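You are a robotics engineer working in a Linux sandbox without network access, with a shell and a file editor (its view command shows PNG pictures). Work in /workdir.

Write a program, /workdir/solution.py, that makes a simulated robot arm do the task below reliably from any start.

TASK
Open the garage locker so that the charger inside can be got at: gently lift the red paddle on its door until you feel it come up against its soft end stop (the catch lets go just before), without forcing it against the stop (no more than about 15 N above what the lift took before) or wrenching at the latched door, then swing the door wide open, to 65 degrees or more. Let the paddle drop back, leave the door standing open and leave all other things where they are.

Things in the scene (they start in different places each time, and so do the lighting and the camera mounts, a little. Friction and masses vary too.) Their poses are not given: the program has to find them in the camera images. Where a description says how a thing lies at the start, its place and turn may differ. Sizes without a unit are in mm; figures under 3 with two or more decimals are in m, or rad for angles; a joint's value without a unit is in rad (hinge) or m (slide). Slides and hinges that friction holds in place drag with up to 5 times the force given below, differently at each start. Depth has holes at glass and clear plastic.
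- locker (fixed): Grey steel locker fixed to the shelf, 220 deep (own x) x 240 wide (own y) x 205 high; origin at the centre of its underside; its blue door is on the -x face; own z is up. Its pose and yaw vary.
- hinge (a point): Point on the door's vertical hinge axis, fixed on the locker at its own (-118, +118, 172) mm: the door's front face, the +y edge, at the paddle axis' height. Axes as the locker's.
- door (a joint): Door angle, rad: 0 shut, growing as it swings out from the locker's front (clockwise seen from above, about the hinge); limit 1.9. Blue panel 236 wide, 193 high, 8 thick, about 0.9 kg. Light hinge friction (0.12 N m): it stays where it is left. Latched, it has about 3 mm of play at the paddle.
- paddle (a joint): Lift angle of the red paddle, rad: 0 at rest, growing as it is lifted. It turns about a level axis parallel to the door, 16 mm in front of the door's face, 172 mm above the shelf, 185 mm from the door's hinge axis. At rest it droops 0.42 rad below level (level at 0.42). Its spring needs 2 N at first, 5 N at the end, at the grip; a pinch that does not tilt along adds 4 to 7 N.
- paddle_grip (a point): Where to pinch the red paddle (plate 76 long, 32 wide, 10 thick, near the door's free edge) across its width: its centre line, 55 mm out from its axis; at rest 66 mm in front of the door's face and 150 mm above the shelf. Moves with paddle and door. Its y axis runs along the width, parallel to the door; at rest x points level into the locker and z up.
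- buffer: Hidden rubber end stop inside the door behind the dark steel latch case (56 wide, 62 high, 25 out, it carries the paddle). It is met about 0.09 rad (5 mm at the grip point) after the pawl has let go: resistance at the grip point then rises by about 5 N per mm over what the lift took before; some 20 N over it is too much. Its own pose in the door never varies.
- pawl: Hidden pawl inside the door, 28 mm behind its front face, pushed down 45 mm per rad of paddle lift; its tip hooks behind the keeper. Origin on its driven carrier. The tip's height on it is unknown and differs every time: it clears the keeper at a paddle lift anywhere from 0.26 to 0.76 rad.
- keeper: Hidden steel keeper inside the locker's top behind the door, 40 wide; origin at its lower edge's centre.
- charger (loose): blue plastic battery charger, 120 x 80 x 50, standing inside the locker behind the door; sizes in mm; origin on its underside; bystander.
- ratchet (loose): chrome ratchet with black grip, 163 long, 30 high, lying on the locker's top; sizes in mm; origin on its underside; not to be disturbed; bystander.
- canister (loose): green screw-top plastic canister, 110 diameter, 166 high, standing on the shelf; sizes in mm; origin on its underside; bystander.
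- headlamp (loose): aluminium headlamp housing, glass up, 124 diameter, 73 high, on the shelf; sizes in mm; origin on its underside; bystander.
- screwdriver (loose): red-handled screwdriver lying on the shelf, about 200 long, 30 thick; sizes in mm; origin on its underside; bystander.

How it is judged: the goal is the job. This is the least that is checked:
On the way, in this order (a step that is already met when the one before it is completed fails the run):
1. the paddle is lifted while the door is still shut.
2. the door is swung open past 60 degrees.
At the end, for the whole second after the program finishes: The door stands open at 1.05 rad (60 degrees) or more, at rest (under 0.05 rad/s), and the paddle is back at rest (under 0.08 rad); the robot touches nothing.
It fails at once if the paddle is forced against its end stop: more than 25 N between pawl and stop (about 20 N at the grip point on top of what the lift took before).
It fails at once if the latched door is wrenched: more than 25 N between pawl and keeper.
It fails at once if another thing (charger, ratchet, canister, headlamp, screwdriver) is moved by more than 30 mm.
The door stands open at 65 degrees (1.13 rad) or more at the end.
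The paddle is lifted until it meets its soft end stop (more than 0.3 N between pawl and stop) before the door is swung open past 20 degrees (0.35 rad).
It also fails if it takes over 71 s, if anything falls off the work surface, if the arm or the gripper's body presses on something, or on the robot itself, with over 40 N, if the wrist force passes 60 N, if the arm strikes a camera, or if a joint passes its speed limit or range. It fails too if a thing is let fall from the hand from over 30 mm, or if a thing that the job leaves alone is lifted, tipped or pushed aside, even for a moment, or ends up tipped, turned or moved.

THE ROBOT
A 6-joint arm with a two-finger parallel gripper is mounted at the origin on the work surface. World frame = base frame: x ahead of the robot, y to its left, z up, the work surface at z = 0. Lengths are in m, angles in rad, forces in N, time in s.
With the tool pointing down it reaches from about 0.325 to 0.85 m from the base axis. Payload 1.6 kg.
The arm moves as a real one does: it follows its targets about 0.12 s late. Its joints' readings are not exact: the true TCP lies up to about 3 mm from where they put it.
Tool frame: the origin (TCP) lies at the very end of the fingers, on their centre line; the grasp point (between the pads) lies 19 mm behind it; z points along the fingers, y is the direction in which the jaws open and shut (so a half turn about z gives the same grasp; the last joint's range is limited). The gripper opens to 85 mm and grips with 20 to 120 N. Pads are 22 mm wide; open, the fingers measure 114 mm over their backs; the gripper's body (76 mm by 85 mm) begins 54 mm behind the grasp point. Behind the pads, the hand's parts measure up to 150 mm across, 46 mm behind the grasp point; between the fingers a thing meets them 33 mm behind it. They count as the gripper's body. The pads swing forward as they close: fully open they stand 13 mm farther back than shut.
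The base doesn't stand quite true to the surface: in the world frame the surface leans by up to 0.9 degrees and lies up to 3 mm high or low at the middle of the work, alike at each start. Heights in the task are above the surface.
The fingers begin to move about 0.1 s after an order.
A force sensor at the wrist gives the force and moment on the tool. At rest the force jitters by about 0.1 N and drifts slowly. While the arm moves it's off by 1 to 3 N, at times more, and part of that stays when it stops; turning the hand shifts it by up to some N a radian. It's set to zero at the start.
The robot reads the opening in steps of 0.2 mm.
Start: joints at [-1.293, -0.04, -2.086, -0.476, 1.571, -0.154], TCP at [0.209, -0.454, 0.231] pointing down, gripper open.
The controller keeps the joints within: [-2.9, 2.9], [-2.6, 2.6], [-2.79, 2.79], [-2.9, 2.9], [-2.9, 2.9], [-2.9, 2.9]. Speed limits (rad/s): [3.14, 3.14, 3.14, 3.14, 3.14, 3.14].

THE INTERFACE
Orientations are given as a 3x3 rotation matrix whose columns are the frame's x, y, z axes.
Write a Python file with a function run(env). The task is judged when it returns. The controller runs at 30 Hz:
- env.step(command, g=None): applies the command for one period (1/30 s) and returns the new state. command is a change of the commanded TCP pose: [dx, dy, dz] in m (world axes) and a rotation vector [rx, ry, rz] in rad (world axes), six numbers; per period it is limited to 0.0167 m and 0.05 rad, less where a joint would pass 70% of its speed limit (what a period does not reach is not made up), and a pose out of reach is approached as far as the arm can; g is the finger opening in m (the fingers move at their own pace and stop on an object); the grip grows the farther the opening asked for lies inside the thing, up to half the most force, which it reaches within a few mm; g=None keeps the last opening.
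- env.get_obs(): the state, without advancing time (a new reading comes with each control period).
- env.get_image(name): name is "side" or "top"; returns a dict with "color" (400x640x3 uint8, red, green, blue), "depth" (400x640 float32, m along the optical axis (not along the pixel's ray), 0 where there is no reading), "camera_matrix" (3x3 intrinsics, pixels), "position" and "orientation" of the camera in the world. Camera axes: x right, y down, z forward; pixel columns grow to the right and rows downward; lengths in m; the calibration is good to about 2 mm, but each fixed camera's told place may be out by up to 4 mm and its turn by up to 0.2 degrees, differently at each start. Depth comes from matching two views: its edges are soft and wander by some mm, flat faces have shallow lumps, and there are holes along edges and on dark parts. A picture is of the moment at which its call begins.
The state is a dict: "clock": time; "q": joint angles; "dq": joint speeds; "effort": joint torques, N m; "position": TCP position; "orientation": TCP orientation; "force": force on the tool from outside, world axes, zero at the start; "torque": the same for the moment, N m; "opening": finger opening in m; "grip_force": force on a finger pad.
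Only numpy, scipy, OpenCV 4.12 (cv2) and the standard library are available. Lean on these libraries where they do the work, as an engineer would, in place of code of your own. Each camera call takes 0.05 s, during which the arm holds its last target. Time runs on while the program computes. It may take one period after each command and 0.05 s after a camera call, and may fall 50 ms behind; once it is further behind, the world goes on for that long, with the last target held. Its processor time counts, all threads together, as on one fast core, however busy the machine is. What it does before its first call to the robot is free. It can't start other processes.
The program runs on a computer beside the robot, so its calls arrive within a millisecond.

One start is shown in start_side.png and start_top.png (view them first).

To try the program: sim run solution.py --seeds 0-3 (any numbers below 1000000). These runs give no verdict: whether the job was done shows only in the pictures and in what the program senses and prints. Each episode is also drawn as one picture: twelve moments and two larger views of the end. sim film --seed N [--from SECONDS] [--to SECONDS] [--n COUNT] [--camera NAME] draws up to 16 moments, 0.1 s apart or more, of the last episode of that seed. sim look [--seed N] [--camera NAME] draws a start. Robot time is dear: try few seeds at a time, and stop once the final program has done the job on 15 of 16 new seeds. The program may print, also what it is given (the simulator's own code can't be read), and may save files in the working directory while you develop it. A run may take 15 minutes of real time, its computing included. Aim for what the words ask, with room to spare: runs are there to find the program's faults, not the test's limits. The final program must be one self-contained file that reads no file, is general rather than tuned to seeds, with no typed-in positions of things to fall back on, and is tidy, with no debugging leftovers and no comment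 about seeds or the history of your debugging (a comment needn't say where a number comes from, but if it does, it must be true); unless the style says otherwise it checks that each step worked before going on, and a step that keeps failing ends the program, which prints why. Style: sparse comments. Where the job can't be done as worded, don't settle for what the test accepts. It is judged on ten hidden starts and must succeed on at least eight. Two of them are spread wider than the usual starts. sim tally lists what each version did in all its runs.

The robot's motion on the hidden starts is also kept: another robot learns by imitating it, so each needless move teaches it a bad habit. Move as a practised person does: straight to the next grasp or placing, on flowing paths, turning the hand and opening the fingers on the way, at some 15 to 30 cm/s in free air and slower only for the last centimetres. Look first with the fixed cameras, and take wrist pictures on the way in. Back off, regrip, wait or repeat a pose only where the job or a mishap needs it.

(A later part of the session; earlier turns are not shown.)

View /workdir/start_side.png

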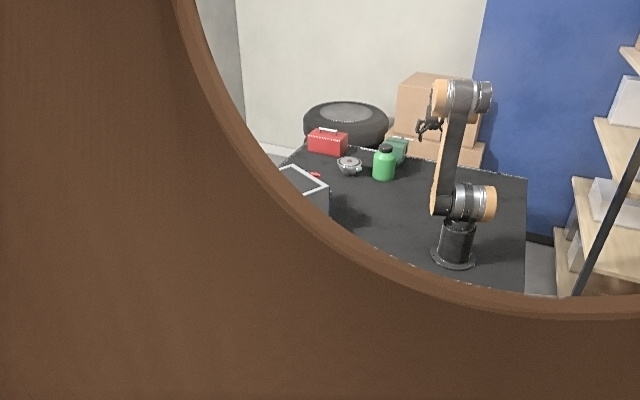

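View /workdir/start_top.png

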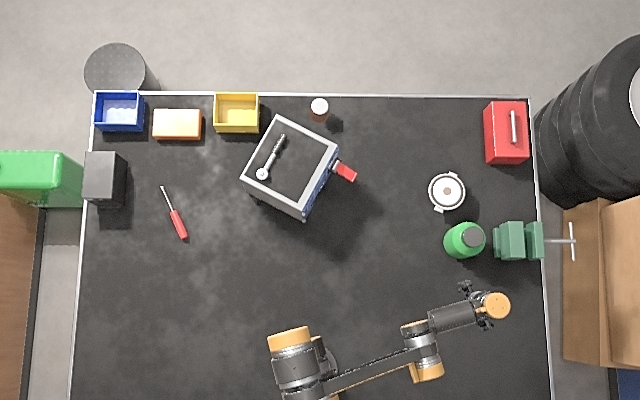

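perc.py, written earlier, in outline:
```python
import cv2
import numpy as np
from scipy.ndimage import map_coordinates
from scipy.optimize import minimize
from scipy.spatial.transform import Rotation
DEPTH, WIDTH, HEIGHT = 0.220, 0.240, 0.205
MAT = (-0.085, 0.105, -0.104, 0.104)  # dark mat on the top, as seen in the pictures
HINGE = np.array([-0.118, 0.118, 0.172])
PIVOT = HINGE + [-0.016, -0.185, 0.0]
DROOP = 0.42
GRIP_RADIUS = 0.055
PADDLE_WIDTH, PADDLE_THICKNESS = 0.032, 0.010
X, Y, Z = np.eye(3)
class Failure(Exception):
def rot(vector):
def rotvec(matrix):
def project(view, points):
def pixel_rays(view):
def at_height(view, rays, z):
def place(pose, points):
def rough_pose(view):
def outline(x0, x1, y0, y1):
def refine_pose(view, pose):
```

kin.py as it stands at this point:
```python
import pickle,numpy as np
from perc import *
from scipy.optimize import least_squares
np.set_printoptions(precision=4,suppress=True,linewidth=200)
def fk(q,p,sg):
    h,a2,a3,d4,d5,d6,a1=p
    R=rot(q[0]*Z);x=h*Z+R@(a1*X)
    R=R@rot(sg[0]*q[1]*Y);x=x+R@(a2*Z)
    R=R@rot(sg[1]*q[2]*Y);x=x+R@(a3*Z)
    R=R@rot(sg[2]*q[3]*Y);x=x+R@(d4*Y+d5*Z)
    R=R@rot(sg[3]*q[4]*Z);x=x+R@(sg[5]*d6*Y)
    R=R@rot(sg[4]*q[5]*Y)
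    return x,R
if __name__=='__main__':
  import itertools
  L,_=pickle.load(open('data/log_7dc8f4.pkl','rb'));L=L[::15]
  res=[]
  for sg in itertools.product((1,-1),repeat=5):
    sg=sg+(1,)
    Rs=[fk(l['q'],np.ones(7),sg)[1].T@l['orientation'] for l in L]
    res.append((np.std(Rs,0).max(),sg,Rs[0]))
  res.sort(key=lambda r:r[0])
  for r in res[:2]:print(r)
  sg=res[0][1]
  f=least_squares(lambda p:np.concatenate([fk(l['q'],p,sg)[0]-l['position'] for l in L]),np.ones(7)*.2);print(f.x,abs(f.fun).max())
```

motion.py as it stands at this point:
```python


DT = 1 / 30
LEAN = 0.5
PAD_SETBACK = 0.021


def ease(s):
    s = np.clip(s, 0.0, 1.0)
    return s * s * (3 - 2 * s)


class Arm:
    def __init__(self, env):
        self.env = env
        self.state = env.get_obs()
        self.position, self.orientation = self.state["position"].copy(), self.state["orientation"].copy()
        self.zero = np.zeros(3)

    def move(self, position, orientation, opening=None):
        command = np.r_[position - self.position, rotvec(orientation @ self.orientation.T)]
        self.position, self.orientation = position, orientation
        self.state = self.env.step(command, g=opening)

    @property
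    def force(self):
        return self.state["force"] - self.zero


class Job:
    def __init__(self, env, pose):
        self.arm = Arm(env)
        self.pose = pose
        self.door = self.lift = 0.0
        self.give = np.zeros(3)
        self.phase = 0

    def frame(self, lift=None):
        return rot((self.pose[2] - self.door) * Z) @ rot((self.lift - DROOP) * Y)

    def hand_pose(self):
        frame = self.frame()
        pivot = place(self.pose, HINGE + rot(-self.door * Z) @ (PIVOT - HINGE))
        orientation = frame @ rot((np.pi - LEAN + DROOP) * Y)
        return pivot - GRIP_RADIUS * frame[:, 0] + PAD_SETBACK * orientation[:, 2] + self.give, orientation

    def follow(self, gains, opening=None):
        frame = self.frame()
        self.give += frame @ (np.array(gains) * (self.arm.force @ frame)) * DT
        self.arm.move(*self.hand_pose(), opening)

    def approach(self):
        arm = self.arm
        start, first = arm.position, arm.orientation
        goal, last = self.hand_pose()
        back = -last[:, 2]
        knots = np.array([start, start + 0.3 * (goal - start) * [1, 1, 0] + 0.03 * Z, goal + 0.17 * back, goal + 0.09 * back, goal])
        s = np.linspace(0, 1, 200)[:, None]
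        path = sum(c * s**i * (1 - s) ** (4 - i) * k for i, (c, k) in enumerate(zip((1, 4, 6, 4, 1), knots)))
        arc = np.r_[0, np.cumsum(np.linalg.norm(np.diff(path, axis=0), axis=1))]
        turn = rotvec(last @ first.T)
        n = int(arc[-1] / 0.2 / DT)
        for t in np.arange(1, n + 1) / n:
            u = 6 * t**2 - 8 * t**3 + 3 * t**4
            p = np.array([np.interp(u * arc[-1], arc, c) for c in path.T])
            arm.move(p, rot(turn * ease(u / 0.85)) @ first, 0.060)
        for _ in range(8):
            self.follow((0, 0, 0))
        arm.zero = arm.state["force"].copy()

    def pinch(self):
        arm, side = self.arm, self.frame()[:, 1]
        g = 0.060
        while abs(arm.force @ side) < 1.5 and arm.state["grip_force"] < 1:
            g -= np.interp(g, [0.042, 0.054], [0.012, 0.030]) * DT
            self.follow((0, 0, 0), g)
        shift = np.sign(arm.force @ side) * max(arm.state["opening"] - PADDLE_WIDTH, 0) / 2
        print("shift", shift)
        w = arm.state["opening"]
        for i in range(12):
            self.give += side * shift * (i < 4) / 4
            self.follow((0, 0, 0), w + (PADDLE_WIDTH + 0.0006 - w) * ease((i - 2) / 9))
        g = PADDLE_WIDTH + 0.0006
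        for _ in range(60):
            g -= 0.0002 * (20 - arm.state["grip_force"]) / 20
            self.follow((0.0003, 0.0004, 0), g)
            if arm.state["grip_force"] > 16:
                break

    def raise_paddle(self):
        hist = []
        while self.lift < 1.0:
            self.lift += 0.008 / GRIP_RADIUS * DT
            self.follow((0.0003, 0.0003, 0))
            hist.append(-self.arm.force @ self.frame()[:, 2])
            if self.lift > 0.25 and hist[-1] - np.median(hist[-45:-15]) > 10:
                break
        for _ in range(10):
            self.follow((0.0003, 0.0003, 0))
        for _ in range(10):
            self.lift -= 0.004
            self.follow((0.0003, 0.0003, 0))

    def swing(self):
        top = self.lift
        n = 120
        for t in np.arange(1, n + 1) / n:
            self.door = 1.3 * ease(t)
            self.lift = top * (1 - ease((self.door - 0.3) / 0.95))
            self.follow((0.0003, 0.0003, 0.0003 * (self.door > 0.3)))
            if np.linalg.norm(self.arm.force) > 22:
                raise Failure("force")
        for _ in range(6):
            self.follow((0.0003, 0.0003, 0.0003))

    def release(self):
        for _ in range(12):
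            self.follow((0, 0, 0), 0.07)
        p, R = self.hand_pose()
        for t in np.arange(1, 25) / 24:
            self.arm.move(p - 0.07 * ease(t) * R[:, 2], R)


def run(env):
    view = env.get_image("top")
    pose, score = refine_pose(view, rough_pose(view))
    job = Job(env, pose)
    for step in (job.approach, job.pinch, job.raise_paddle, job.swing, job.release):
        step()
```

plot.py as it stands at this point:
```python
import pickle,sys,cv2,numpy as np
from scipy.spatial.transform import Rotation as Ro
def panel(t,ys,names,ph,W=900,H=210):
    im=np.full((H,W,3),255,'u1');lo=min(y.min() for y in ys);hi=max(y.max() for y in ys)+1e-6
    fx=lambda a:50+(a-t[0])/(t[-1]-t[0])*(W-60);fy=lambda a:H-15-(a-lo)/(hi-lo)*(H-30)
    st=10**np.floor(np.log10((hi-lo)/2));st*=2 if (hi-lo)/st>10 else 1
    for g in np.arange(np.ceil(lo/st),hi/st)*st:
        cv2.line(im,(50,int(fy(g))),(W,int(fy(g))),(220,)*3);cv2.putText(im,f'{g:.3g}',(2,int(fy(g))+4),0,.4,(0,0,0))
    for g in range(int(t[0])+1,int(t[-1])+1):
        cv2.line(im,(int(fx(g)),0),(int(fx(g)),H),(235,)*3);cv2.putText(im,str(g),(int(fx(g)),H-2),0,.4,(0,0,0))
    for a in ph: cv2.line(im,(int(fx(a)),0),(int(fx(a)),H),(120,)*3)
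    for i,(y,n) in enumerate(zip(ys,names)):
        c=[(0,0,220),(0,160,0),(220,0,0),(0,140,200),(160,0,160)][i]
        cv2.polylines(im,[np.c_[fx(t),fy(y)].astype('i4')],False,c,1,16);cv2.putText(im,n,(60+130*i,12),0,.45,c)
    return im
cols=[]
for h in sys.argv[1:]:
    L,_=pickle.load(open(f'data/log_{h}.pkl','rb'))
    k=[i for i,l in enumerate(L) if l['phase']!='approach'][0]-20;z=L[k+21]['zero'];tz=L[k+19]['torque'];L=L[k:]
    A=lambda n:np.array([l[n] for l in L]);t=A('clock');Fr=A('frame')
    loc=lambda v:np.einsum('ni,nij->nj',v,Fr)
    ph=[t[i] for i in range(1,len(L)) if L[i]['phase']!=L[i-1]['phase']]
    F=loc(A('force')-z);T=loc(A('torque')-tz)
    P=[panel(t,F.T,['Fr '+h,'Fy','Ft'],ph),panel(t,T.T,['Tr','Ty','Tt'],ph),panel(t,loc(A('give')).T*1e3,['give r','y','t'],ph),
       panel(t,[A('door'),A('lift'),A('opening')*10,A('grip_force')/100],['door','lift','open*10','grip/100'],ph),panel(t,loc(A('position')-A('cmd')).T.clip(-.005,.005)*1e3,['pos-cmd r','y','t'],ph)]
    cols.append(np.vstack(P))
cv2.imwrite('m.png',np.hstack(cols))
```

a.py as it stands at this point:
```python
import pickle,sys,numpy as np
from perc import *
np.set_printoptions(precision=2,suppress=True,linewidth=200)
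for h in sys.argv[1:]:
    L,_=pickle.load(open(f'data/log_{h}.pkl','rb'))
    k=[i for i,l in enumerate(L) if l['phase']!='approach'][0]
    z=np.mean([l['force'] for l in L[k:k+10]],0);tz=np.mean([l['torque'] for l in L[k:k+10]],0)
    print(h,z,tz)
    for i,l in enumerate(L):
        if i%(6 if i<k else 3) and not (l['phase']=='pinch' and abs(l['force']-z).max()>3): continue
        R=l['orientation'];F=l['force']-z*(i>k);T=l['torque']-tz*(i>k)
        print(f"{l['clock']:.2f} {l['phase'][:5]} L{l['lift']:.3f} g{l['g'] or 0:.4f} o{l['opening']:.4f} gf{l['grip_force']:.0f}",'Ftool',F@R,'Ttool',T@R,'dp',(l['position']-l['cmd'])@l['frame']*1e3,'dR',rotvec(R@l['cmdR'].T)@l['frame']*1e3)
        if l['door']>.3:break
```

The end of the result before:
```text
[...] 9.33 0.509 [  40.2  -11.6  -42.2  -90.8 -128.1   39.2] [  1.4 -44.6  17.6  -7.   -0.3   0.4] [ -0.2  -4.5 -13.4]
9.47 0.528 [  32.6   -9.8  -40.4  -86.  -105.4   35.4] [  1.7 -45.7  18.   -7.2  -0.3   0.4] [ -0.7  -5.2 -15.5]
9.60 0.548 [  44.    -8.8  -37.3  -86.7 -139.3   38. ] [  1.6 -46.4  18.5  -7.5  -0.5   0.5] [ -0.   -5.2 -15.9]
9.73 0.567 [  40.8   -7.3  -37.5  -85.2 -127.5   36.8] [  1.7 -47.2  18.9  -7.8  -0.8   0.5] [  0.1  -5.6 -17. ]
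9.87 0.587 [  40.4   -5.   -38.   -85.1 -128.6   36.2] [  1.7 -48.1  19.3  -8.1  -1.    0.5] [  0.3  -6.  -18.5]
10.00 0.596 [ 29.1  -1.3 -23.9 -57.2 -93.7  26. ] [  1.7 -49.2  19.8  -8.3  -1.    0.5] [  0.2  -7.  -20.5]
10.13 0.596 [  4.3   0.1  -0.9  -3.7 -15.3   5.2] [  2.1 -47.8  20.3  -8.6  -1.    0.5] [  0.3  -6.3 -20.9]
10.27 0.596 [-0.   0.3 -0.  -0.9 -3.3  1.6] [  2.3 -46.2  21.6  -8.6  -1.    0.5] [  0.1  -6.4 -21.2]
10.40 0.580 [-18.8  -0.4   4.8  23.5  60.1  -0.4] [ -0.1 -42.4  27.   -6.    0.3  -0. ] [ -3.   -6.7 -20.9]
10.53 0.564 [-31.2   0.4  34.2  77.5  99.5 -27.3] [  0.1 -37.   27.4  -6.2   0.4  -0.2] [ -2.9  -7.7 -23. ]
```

```bash
cd /workdir; python3 - <<'E'
s=open('motion.py').read()
s=s.replace("LEAN = 0.5","LEAN = 0.28")
s=s.replace("orientation = frame @ rot((np.pi - LEAN + DROOP) * Y)","orientation = rot((self.pose[2] - self.door) * Z) @ rot((np.pi - LEAN) * Y)")
a=s.index("        for _ in range(8):");b=s.index("    def release")
s=s[:a]+'''
    def pinch(self):
        arm, side = self.arm, self.frame()[:, 1]
        g, forces = 0.060, [arm.force] * 4
        while arm.state["grip_force"] < 0.8:
            g -= np.interp(g, [0.042, 0.054], [0.014, 0.030]) * DT
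            self.follow((0, 0, 0), g)
            forces.append(arm.force)
        arm.zero = np.mean(forces[-6:-2], axis=0)
        shift = np.sign(arm.force @ side) * max(arm.state["opening"] - PADDLE_WIDTH, 0) / 2
        print("shift", shift)
        w = arm.state["opening"]
        g = PADDLE_WIDTH - 0.0007
        for i in range(14):
            self.give += side * shift * (i < 4) / 4
            self.follow((0, 0, 0), w + (g - w) * ease((i - 2) / 9))
        for _ in range(4):
            self.follow((0.0003, 0.0004, 0), g)

    def raise_paddle(self):
        hist = []
        while self.lift < 1.1:
            self.lift += np.interp(self.lift, [0, 0.03, 0.15, 0.28], [0.006, 0.018, 0.018, 0.010]) / GRIP_RADIUS * DT
            self.follow((0.0003, 0.0003, 0))
            hist.append(-self.arm.force @ self.frame()[:, 2])
            if self.lift > 0.33 and hist[-1] - np.median(hist[-30:-12]) > 8:
                break

    def swing(self):
        top = self.lift
        n = 105
        for t in np.arange(1, n + 1) / n:
            self.door = 1.3 * ease(t)
            self.lift = (top - 0.08 * min(t * n / 3, 1)) * (1 - ease((self.door - 0.2) / 1.05))
            self.follow((0.0003, 0.0003, 0.0003 * (self.door > 0.3)))
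            if np.linalg.norm(self.arm.force) > 24:
                raise Failure("force")
        for _ in range(6):
            self.follow((0.0003, 0.0003, 0.0003))

'''+s[b:]
open('motion.py','w').write(s)
s=open('plot.py').read()
s=s.replace("[0]-20;z=L[k+21]['zero'];tz=L[k+19]['torque']","[0];z=L[-1]['zero'];tz=L[k+9]['torque']").replace("W=900,H=210","W=900,H=170")
s=s.replace("cols.append(np.vstack(P))","""r=np.array([l['phase']=='raise_paddle' for l in L]);r[np.nonzero(r)[0][-1]:][:6]=True
    s=np.cumsum(np.r_[0,(np.diff(A('position'),axis=0)*Fr[1:,:,2]).sum(1)][r])*1e3
    P[1]=panel(s/5,[-F[r,2]],['lift F vs mm/5'],[])
    cols.append(np.vstack(P))""").replace("cv2.imwrite('m.png',np.hstack(cols))","cols+=[cols[0]*0]*(len(cols)%2);cv2.imwrite('m.png',np.vstack([np.hstack(cols[i:i+2]) for i in range(0,len(cols),2)]))")
open('plot.py','w').write(s)
E
cat perc.py motion.py logwrap.py > dev.py; sim run dev.py --seeds 0-3; python3 plot.py 7dc8f4 fb0a41 86c9fc bbfed3
```

View /workdir/m.png

```text
seed 0: ran (15.6 s)
  peaks (forces smoothed over 0.04 s; joint_speed as a share of its limit): {'wrist_N': 19.58, 'joint_speed': 0.34}
  printed:
    shift 0.005204
    log 7dc8f4
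seed 1: ran (14.12 s, 0.05 s of it while the program computed)
  peaks (forces smoothed over 0.04 s; joint_speed as a share of its limit): {'wrist_N': 18.89, 'joint_speed': 0.25}
  printed:
    shift -0.0014420000000000023
    log fb0a41
seed 2: ran (14.85 s, 0.08 s of it while the program computed)
  peaks (forces smoothed over 0.04 s; joint_speed as a share of its limit): {'wrist_N': 21.42, 'joint_speed': 0.33}
  printed:
    shift 0.007683499999999999
    log 86c9fc
seed 3: ran (13.62 s, 0.06 s of it while the program computed)
  peaks (forces smoothed over 0.04 s; joint_speed as a share of its limit): {'wrist_N': 16.74, 'joint_speed': 0.4}
  printed:
    shift 0.0028955000000000022
    log bbfed3
seed 0 drawn, picture: /workdir/pics/film_20_0.png
seed 1 drawn, picture: /workdir/pics/film_20_1.png
seed 2 drawn, picture: /workdir/pics/film_20_2.png
seed 3 drawn, picture: /workdir/pics/film_20_3.png
4 run
```

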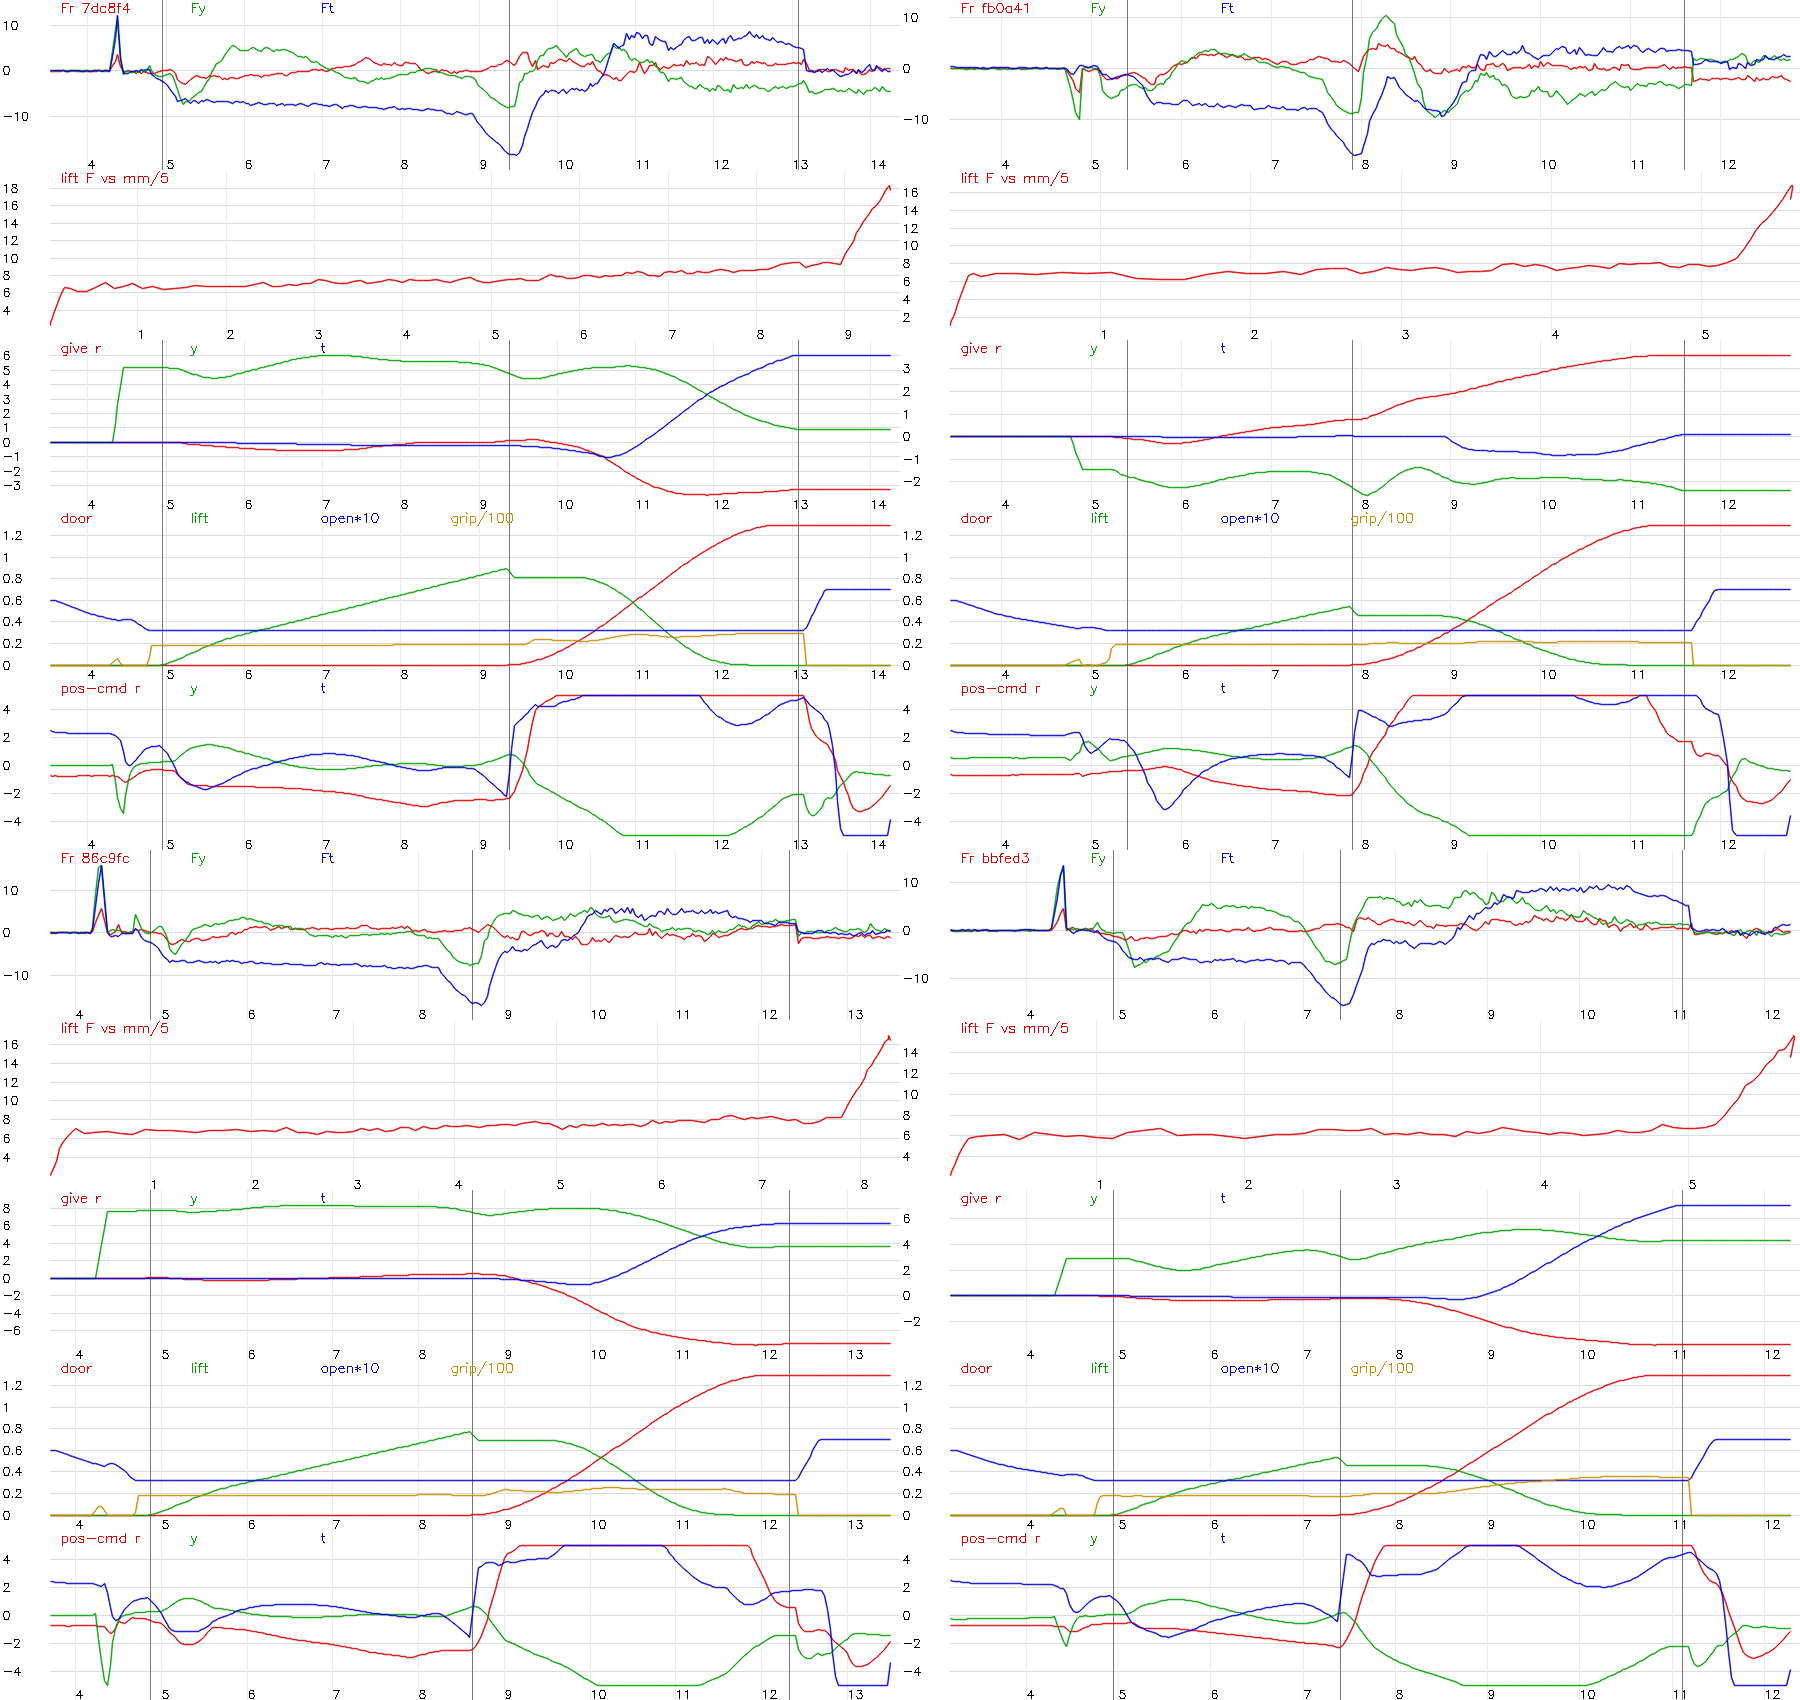

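```bash
cd /workdir; cat > end.py <<'E'
import pickle,sys,numpy as np,cv2
from perc import *
np.set_printoptions(precision=2,suppress=True,linewidth=200)
o=[]
for h in sys.argv[1:]:
    L,I=pickle.load(open(f'data/log_{h}.pkl','rb'));v=I[-1];p=L[0]['pose']
    q=np.array([l['q'] for l in L]);print(h,p,np.degrees(p[2])%360//1,'qmin',q.min(0),'qmax',q.max(0),'end err',(L[-1]['position']-L[-1]['cmd'])*1e3)
    xs=np.arange(-.45,.14,.0013);ys=np.arange(.33,-.15,-.0013)
    G=np.dstack([*np.meshgrid(xs,ys),np.full((len(ys),len(xs)),.199)])
    uv=project(v,place(p,G)).astype('f4')
    im=cv2.remap(v['color'][...,::-1],uv[...,0],uv[...,1],cv2.INTER_CUBIC)
    f=lambda x,y:(int((x+.45)/.0013),int((.33-y)/.0013))
    for a in (65,70,75,80,85):
        d=rot(-np.radians(a)*Z)@-Y
        cv2.line(im,f(*(HINGE+.245*d)[:2]),f(*(HINGE+.28*d)[:2]),(0,255,0) if a!=65 else (0,0,255),1)
    cv2.putText(im,h,(5,15),0,.5,(255,255,255));o.append(im)
o+=[o[0]*0]*(-len(o)%4)
cv2.imwrite('m2.png',np.vstack([np.hstack(o[i:i+4]) for i in range(0,len(o),4)]))
E
python3 end.py 7dc8f4 fb0a41 86c9fc bbfed3; python3 - <<'E'
import pickle,numpy as np
np.set_printoptions(precision=2,suppress=True,linewidth=200)
L,_=pickle.load(open('/workdir/data/log_fb0a41.pkl','rb'))
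for l in L[-80::4]: print(f"{l['clock']:.2f} {l['door']:.3f}",l['q'],(l['position']-l['cmd'])*1e3,l['effort'])
E
```

View /workdir/m2.png

View /workdir/pics/film_20_1.png

```text
7dc8f4 [0.61 0.17 1.48] 84.0 qmin [-1.29 -0.15 -2.52 -1.29  1.57 -0.15] qmax [-0.23  0.51 -1.67 -0.22  1.85  2.45] end err [ 0.37 -0.67 -4.18]
fb0a41 [0.55 0.1  1.82] 103.0 qmin [-1.29 -0.09 -2.18 -1.01  1.57 -0.15] qmax [-0.29  0.54 -1.51 -0.12  1.85  1.96] end err [ 0.7  -0.18 -3.75]
86c9fc [0.64 0.16 1.49] 85.0 qmin [-1.29 -0.1  -2.43 -1.27  1.57 -0.15] qmax [-0.23  0.59 -1.54 -0.22  1.85  2.46] end err [-0.07 -1.47 -3.83]
bbfed3 [0.6  0.09 1.34] 76.0 qmin [-1.29 -0.24 -2.59 -1.28  1.57 -0.15] qmax [-0.38  0.46 -1.74 -0.23  1.85  2.42] end err [ 0.55 -0.95 -4.03]
10.13 0.929 [-0.57  0.39 -1.92 -0.77  1.85  1.64] [11.55  1.29  8.63] [ -1.16 -28.31   8.47  -3.45  -0.17   0.42]
10.27 0.995 [-0.59  0.38 -1.96 -0.81  1.85  1.69] [11.57  0.28  8.51] [ -0.71 -27.62   7.98  -3.31  -0.37   0.41]
10.40 1.057 [-0.61  0.37 -2.   -0.85  1.85  1.74] [11.22 -0.71  8.25] [ -0.58 -26.85   7.71  -3.3   -0.31   0.41]
10.53 1.114 [-0.62  0.35 -2.03 -0.88  1.85  1.78] [10.64 -1.66  7.88] [ -0.56 -26.16   7.58  -3.33  -0.32   0.4 ]
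10.67 1.165 [-0.64  0.34 -2.07 -0.92  1.84  1.83] [ 9.88 -2.49  7.52] [ -0.6  -25.53   7.48  -3.34  -0.32   0.37]
10.80 1.209 [-0.65  0.33 -2.1  -0.94  1.84  1.86] [ 8.99 -3.2   7.19] [ -0.66 -24.91   7.36  -3.37  -0.33   0.36]
10.93 1.245 [-0.66  0.32 -2.12 -0.97  1.84  1.9 ] [ 7.91 -3.82  6.96] [ -0.58 -24.34   7.33  -3.39  -0.33   0.36]
11.07 1.273 [-0.67  0.31 -2.14 -0.98  1.83  1.92] [ 6.6  -4.3   6.82] [ -0.66 -23.88   7.28  -3.42  -0.32   0.33]
11.20 1.291 [-0.68  0.3  -2.16 -1.    1.83  1.94] [ 5.09 -4.7   6.72] [ -0.74 -23.66   7.39  -3.49  -0.32   0.32]
11.33 1.300 [-0.68  0.29 -2.17 -1.01  1.83  1.96] [ 3.34 -5.02  6.52] [ -0.68 -23.27   7.29  -3.41  -0.33   0.31]
11.47 1.300 [-0.68  0.29 -2.17 -1.01  1.83  1.96] [ 2.1  -5.17  6.39] [ -0.77 -23.19   7.1   -3.41  -0.34   0.33]
11.60 1.300 [-0.68  0.29 -2.17 -1.01  1.83  1.96] [ 1.8  -5.11  6.21] [ -0.85 -23.38   7.12  -3.2   -0.28   0.35]
11.73 1.300 [-0.68  0.29 -2.18 -1.01  1.83  1.96] [ 0.83 -4.28  4.91] [  0.5  -21.49  10.84  -3.4   -0.11   0.18]
11.87 1.300 [-0.68  0.29 -2.18 -1.01  1.83  1.96] [ 0.53 -2.6   3.89] [  1.61 -17.45  10.38  -3.3   -0.14  -0.14]
12.00 1.300 [-0.68  0.29 -2.18 -1.01  1.83  1.96] [ 0.37 -2.2   3.01] [  1.5  -16.05  10.32  -3.26  -0.12  -0.34]
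12.13 1.300 [-0.68  0.29 -2.18 -1.    1.83  1.96] [ 1.14 -0.34 -4.77] [ -1.83 -28.53  12.48  -3.49  -0.11  -0.33]
12.27 1.300 [-0.68  0.27 -2.18 -0.97  1.83  1.95] [  1.76   1.53 -11.34] [ -2.01 -27.09  17.02  -3.48   0.09  -0.33]
12.40 1.300 [-0.69  0.23 -2.17 -0.92  1.83  1.95] [  2.61   1.49 -13.35] [ -1.88 -25.02  16.85  -3.31   0.37  -0.33]
12.53 1.300 [-0.7   0.18 -2.16 -0.86  1.83  1.94] [  2.55   1.19 -12.63] [ -1.84 -23.39  17.16  -3.24   0.58  -0.33]
12.67 1.300 [-0.71  0.14 -2.14 -0.81  1.83  1.93] [ 1.76  0.58 -8.77] [ -1.76 -21.88  17.29  -3.17   0.57  -0.34]
```

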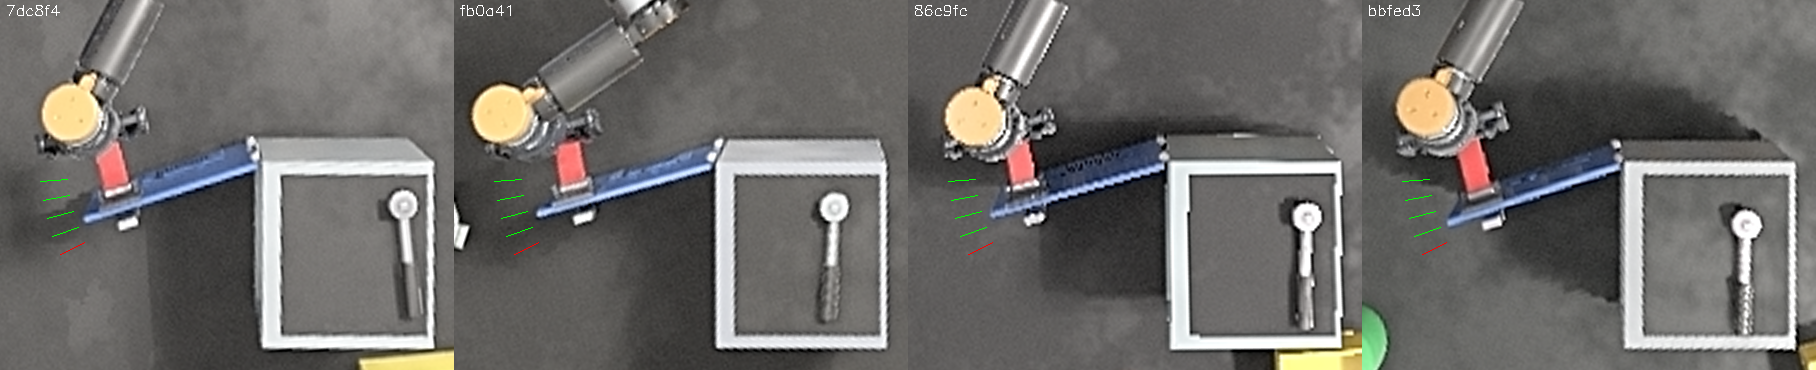

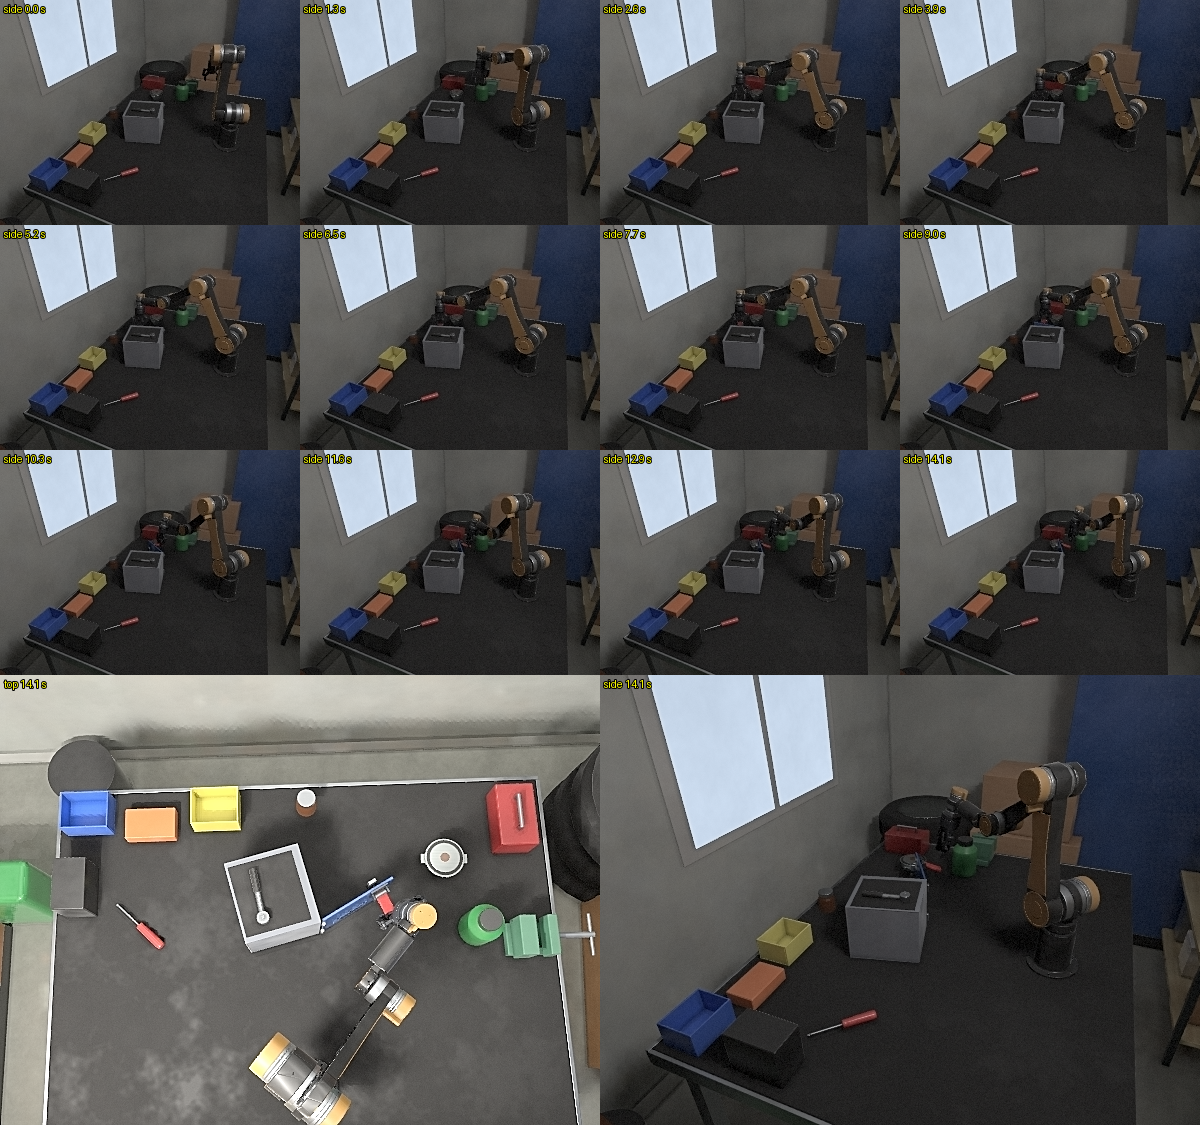

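```bash
cd /workdir; cat > reach.py <<'E'
from kin import *
P=[0.2438,0.3672,0.3435,0.0766,0.2033,-0.2221,0];sg=(1,-1,1,1,-1,1);T=np.array([[0,-1,0],[0,0,-1],[1,0,0.]])
def ik(p,R):
    def r(q):
        x,M=fk(q,P,sg);return np.r_[x-p,.3*rotvec(M@T@R.T)]
    return least_squares(r,[-.6,.1,-2.2,-.9,1.7,1.8]).x
def hand(pose,door,lift,lean):
    f=rot((pose[2]-door)*Z)@rot((lift-DROOP)*Y);pv=place(pose,HINGE+rot(-door*Z)@(PIVOT-HINGE))
    o=rot((pose[2]-door)*Z)@rot((np.pi-lean)*Y);return pv-.055*f[:,0]+.021*o[:,2],o
np.set_printoptions(precision=2)
if __name__=='__main__':
 for x in (.52,.56,.66):
  for y in (0.0,.15,.28):
    for yaw in (55,70,90,112):
      pose=np.array([x,y,np.radians(yaw)]);h=hand(pose,1.3,0,.28)
      print(x,y,yaw,'grasp',ik(*hand(pose,0,0,.28))[[2,5]],'end r',np.hypot(*h[0][:2]).round(2),ik(*h),'lean0',ik(*hand(pose,1.3,.3,0))[2].round(2))
E
python3 reach.py
```

```bash
cd /workdir; for s in $(seq 100 139); do sim look --seed $s --camera top; done | awk '{print $2}' > looks.txt; python3 -c "
import cv2,numpy as np
ims=[cv2.resize(cv2.imread(l.strip())[70:400,180:560],None,fx=.62,fy=.62,interpolation=3) for l in open('looks.txt')]
cv2.imwrite('m.png',np.vstack([np.hstack(ims[i:i+8]) for i in range(0,40,8)]))"
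```

View /workdir/m.png

```text
0.52 0.0 55 grasp [-2.26  1.53] end r 0.3 [-1.06 -0.61 -2.97 -1.01  1.75  2.44] lean0 -2.74
0.52 0.0 70 grasp [-2.05  1.31] end r 0.39 [-1.04 -0.11 -2.74 -1.22  1.8   2.2 ] lean0 -2.55
0.52 0.0 90 grasp [-1.78  1.04] end r 0.5 [-0.94  0.18 -2.36 -1.07  1.83  1.94] lean0 -2.23
0.52 0.0 112 grasp [-1.52  0.77] end r 0.62 [-0.8   0.42 -1.93 -0.82  1.85  1.69] lean0 -1.86
0.52 0.15 55 grasp [-2.42  1.83] end r 0.24 [-0.51  0.4  -3.28 -2.39  1.62  2.98] lean0 -2.8
0.52 0.15 70 grasp [-2.22  1.58] end r 0.31 [-0.7  -0.45 -2.96 -1.17  1.73  2.54] lean0 -2.72
0.52 0.15 90 grasp [-1.94  1.28] end r 0.43 [-0.69  0.01 -2.63 -1.23  1.8   2.19] lean0 -2.45
0.52 0.15 112 grasp [-1.64  0.98] end r 0.55 [-0.59  0.29 -2.2  -1.    1.84  1.91] lean0 -2.08
0.52 0.28 55 grasp [-2.45  2.13] end r 0.26 [ 0.21 -0.98 -3.01 -0.71  1.42  3.68] lean0 -2.79
0.52 0.28 70 grasp [-2.26  1.84] end r 0.3 [-0.18 -0.46 -3.01 -1.26  1.6   3.04] lean0 -2.74
0.52 0.28 90 grasp [-1.97  1.51] end r 0.39 [-0.37 -0.03 -2.75 -1.38  1.74  2.52] lean0 -2.54
0.52 0.28 112 grasp [-1.64  1.18] end r 0.52 [-0.36  0.24 -2.33 -1.15  1.81  2.15] lean0 -2.18
0.56 0.0 55 grasp [-2.15  1.58] end r 0.33 [-0.92 -0.28 -2.92 -1.31  1.72  2.58] lean0 -2.68
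0.56 0.0 70 grasp [-1.94  1.35] end r 0.42 [-0.94  0.01 -2.66 -1.28  1.78  2.3 ] lean0 -2.48
0.56 0.0 90 grasp [-1.65  1.07] end r 0.53 [-0.88  0.25 -2.27 -1.07  1.83  2.01] lean0 -2.14
0.56 0.0 112 grasp [-1.36  0.79] end r 0.65 [-0.75  0.49 -1.83 -0.79  1.85  1.74] lean0 -1.74
0.56 0.15 55 grasp [-2.31  1.86] end r 0.28 [-0.41 -0.72 -3.04 -1.03  1.59  3.07] lean0 -2.77
0.56 0.15 70 grasp [-2.1  1.6] end r 0.35 [-0.6  -0.17 -2.88 -1.38  1.71  2.63] lean0 -2.64
0.56 0.15 90 grasp [-1.8  1.3] end r 0.46 [-0.63  0.12 -2.52 -1.25  1.79  2.26] lean0 -2.35
0.56 0.15 112 grasp [-1.48  1.  ] end r 0.59 [-0.55  0.37 -2.08 -0.98  1.83  1.95] lean0 -1.96
0.56 0.28 55 grasp [-2.33  2.13] end r 0.29 [ 0.18 -0.44 -2.98 -1.21  1.43  3.64] lean0 -2.74
0.56 0.28 70 grasp [-2.13  1.85] end r 0.34 [-0.16 -0.15 -2.92 -1.48  1.59  3.07] lean0 -2.67
0.56 0.28 90 grasp [-1.83  1.51] end r 0.43 [-0.33  0.09 -2.64 -1.38  1.73  2.56] lean0 -2.43
0.56 0.28 112 grasp [-1.48  1.18] end r 0.56 [-0.33  0.32 -2.21 -1.12  1.8   2.17] lean0 -2.06
0.66 0.0 55 grasp [-1.86  1.68] end r 0.42 [-0.69  0.08 -2.69 -1.46  1.66  2.81] lean0 -2.48
0.66 0.0 70 grasp [-1.61  1.43] end r 0.5 [-0.75  0.22 -2.43 -1.3   1.74  2.48] lean0 -2.25
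0.66 0.0 90 grasp [-1.27  1.14] end r 0.62 [-0.74  0.43 -2.02 -1.04  1.81  2.15] lean0 -1.87
0.66 0.0 112 grasp [-0.85  0.84] end r 0.74 [-0.66  0.68 -1.52 -0.7   1.84  1.84] lean0 -1.4
0.66 0.15 55 grasp [-2.    1.92] end r 0.38 [-0.28  0.   -2.8  -1.51  1.55  3.2 ] lean0 -2.58
0.66 0.15 70 grasp [-1.77  1.65] end r 0.45 [-0.45  0.14 -2.61 -1.44  1.67  2.78] lean0 -2.41
0.66 0.15 90 grasp [-1.43  1.33] end r 0.56 [-0.51  0.32 -2.25 -1.2   1.77  2.38] lean0 -2.08
0.66 0.15 112 grasp [-1.01  1.02] end r 0.69 [-0.47  0.56 -1.77 -0.88  1.82  2.03] lean0 -1.63
0.66 0.28 55 grasp [-2.02  2.14] end r 0.39 [ 0.12  0.02 -2.74 -1.44  1.45  3.59] lean0 -2.55
0.66 0.28 70 grasp [-1.8   1.86] end r 0.44 [-0.11  0.13 -2.64 -1.49  1.58  3.11] lean0 -2.43
0.66 0.28 90 grasp [-1.46  1.52] end r 0.53 [-0.26  0.3  -2.34 -1.31  1.71  2.62] lean0 -2.15
0.66 0.28 112 grasp [-1.01  1.18] end r 0.66 [-0.28  0.52 -1.89 -1.    1.79  2.23] lean0 -1.72
```

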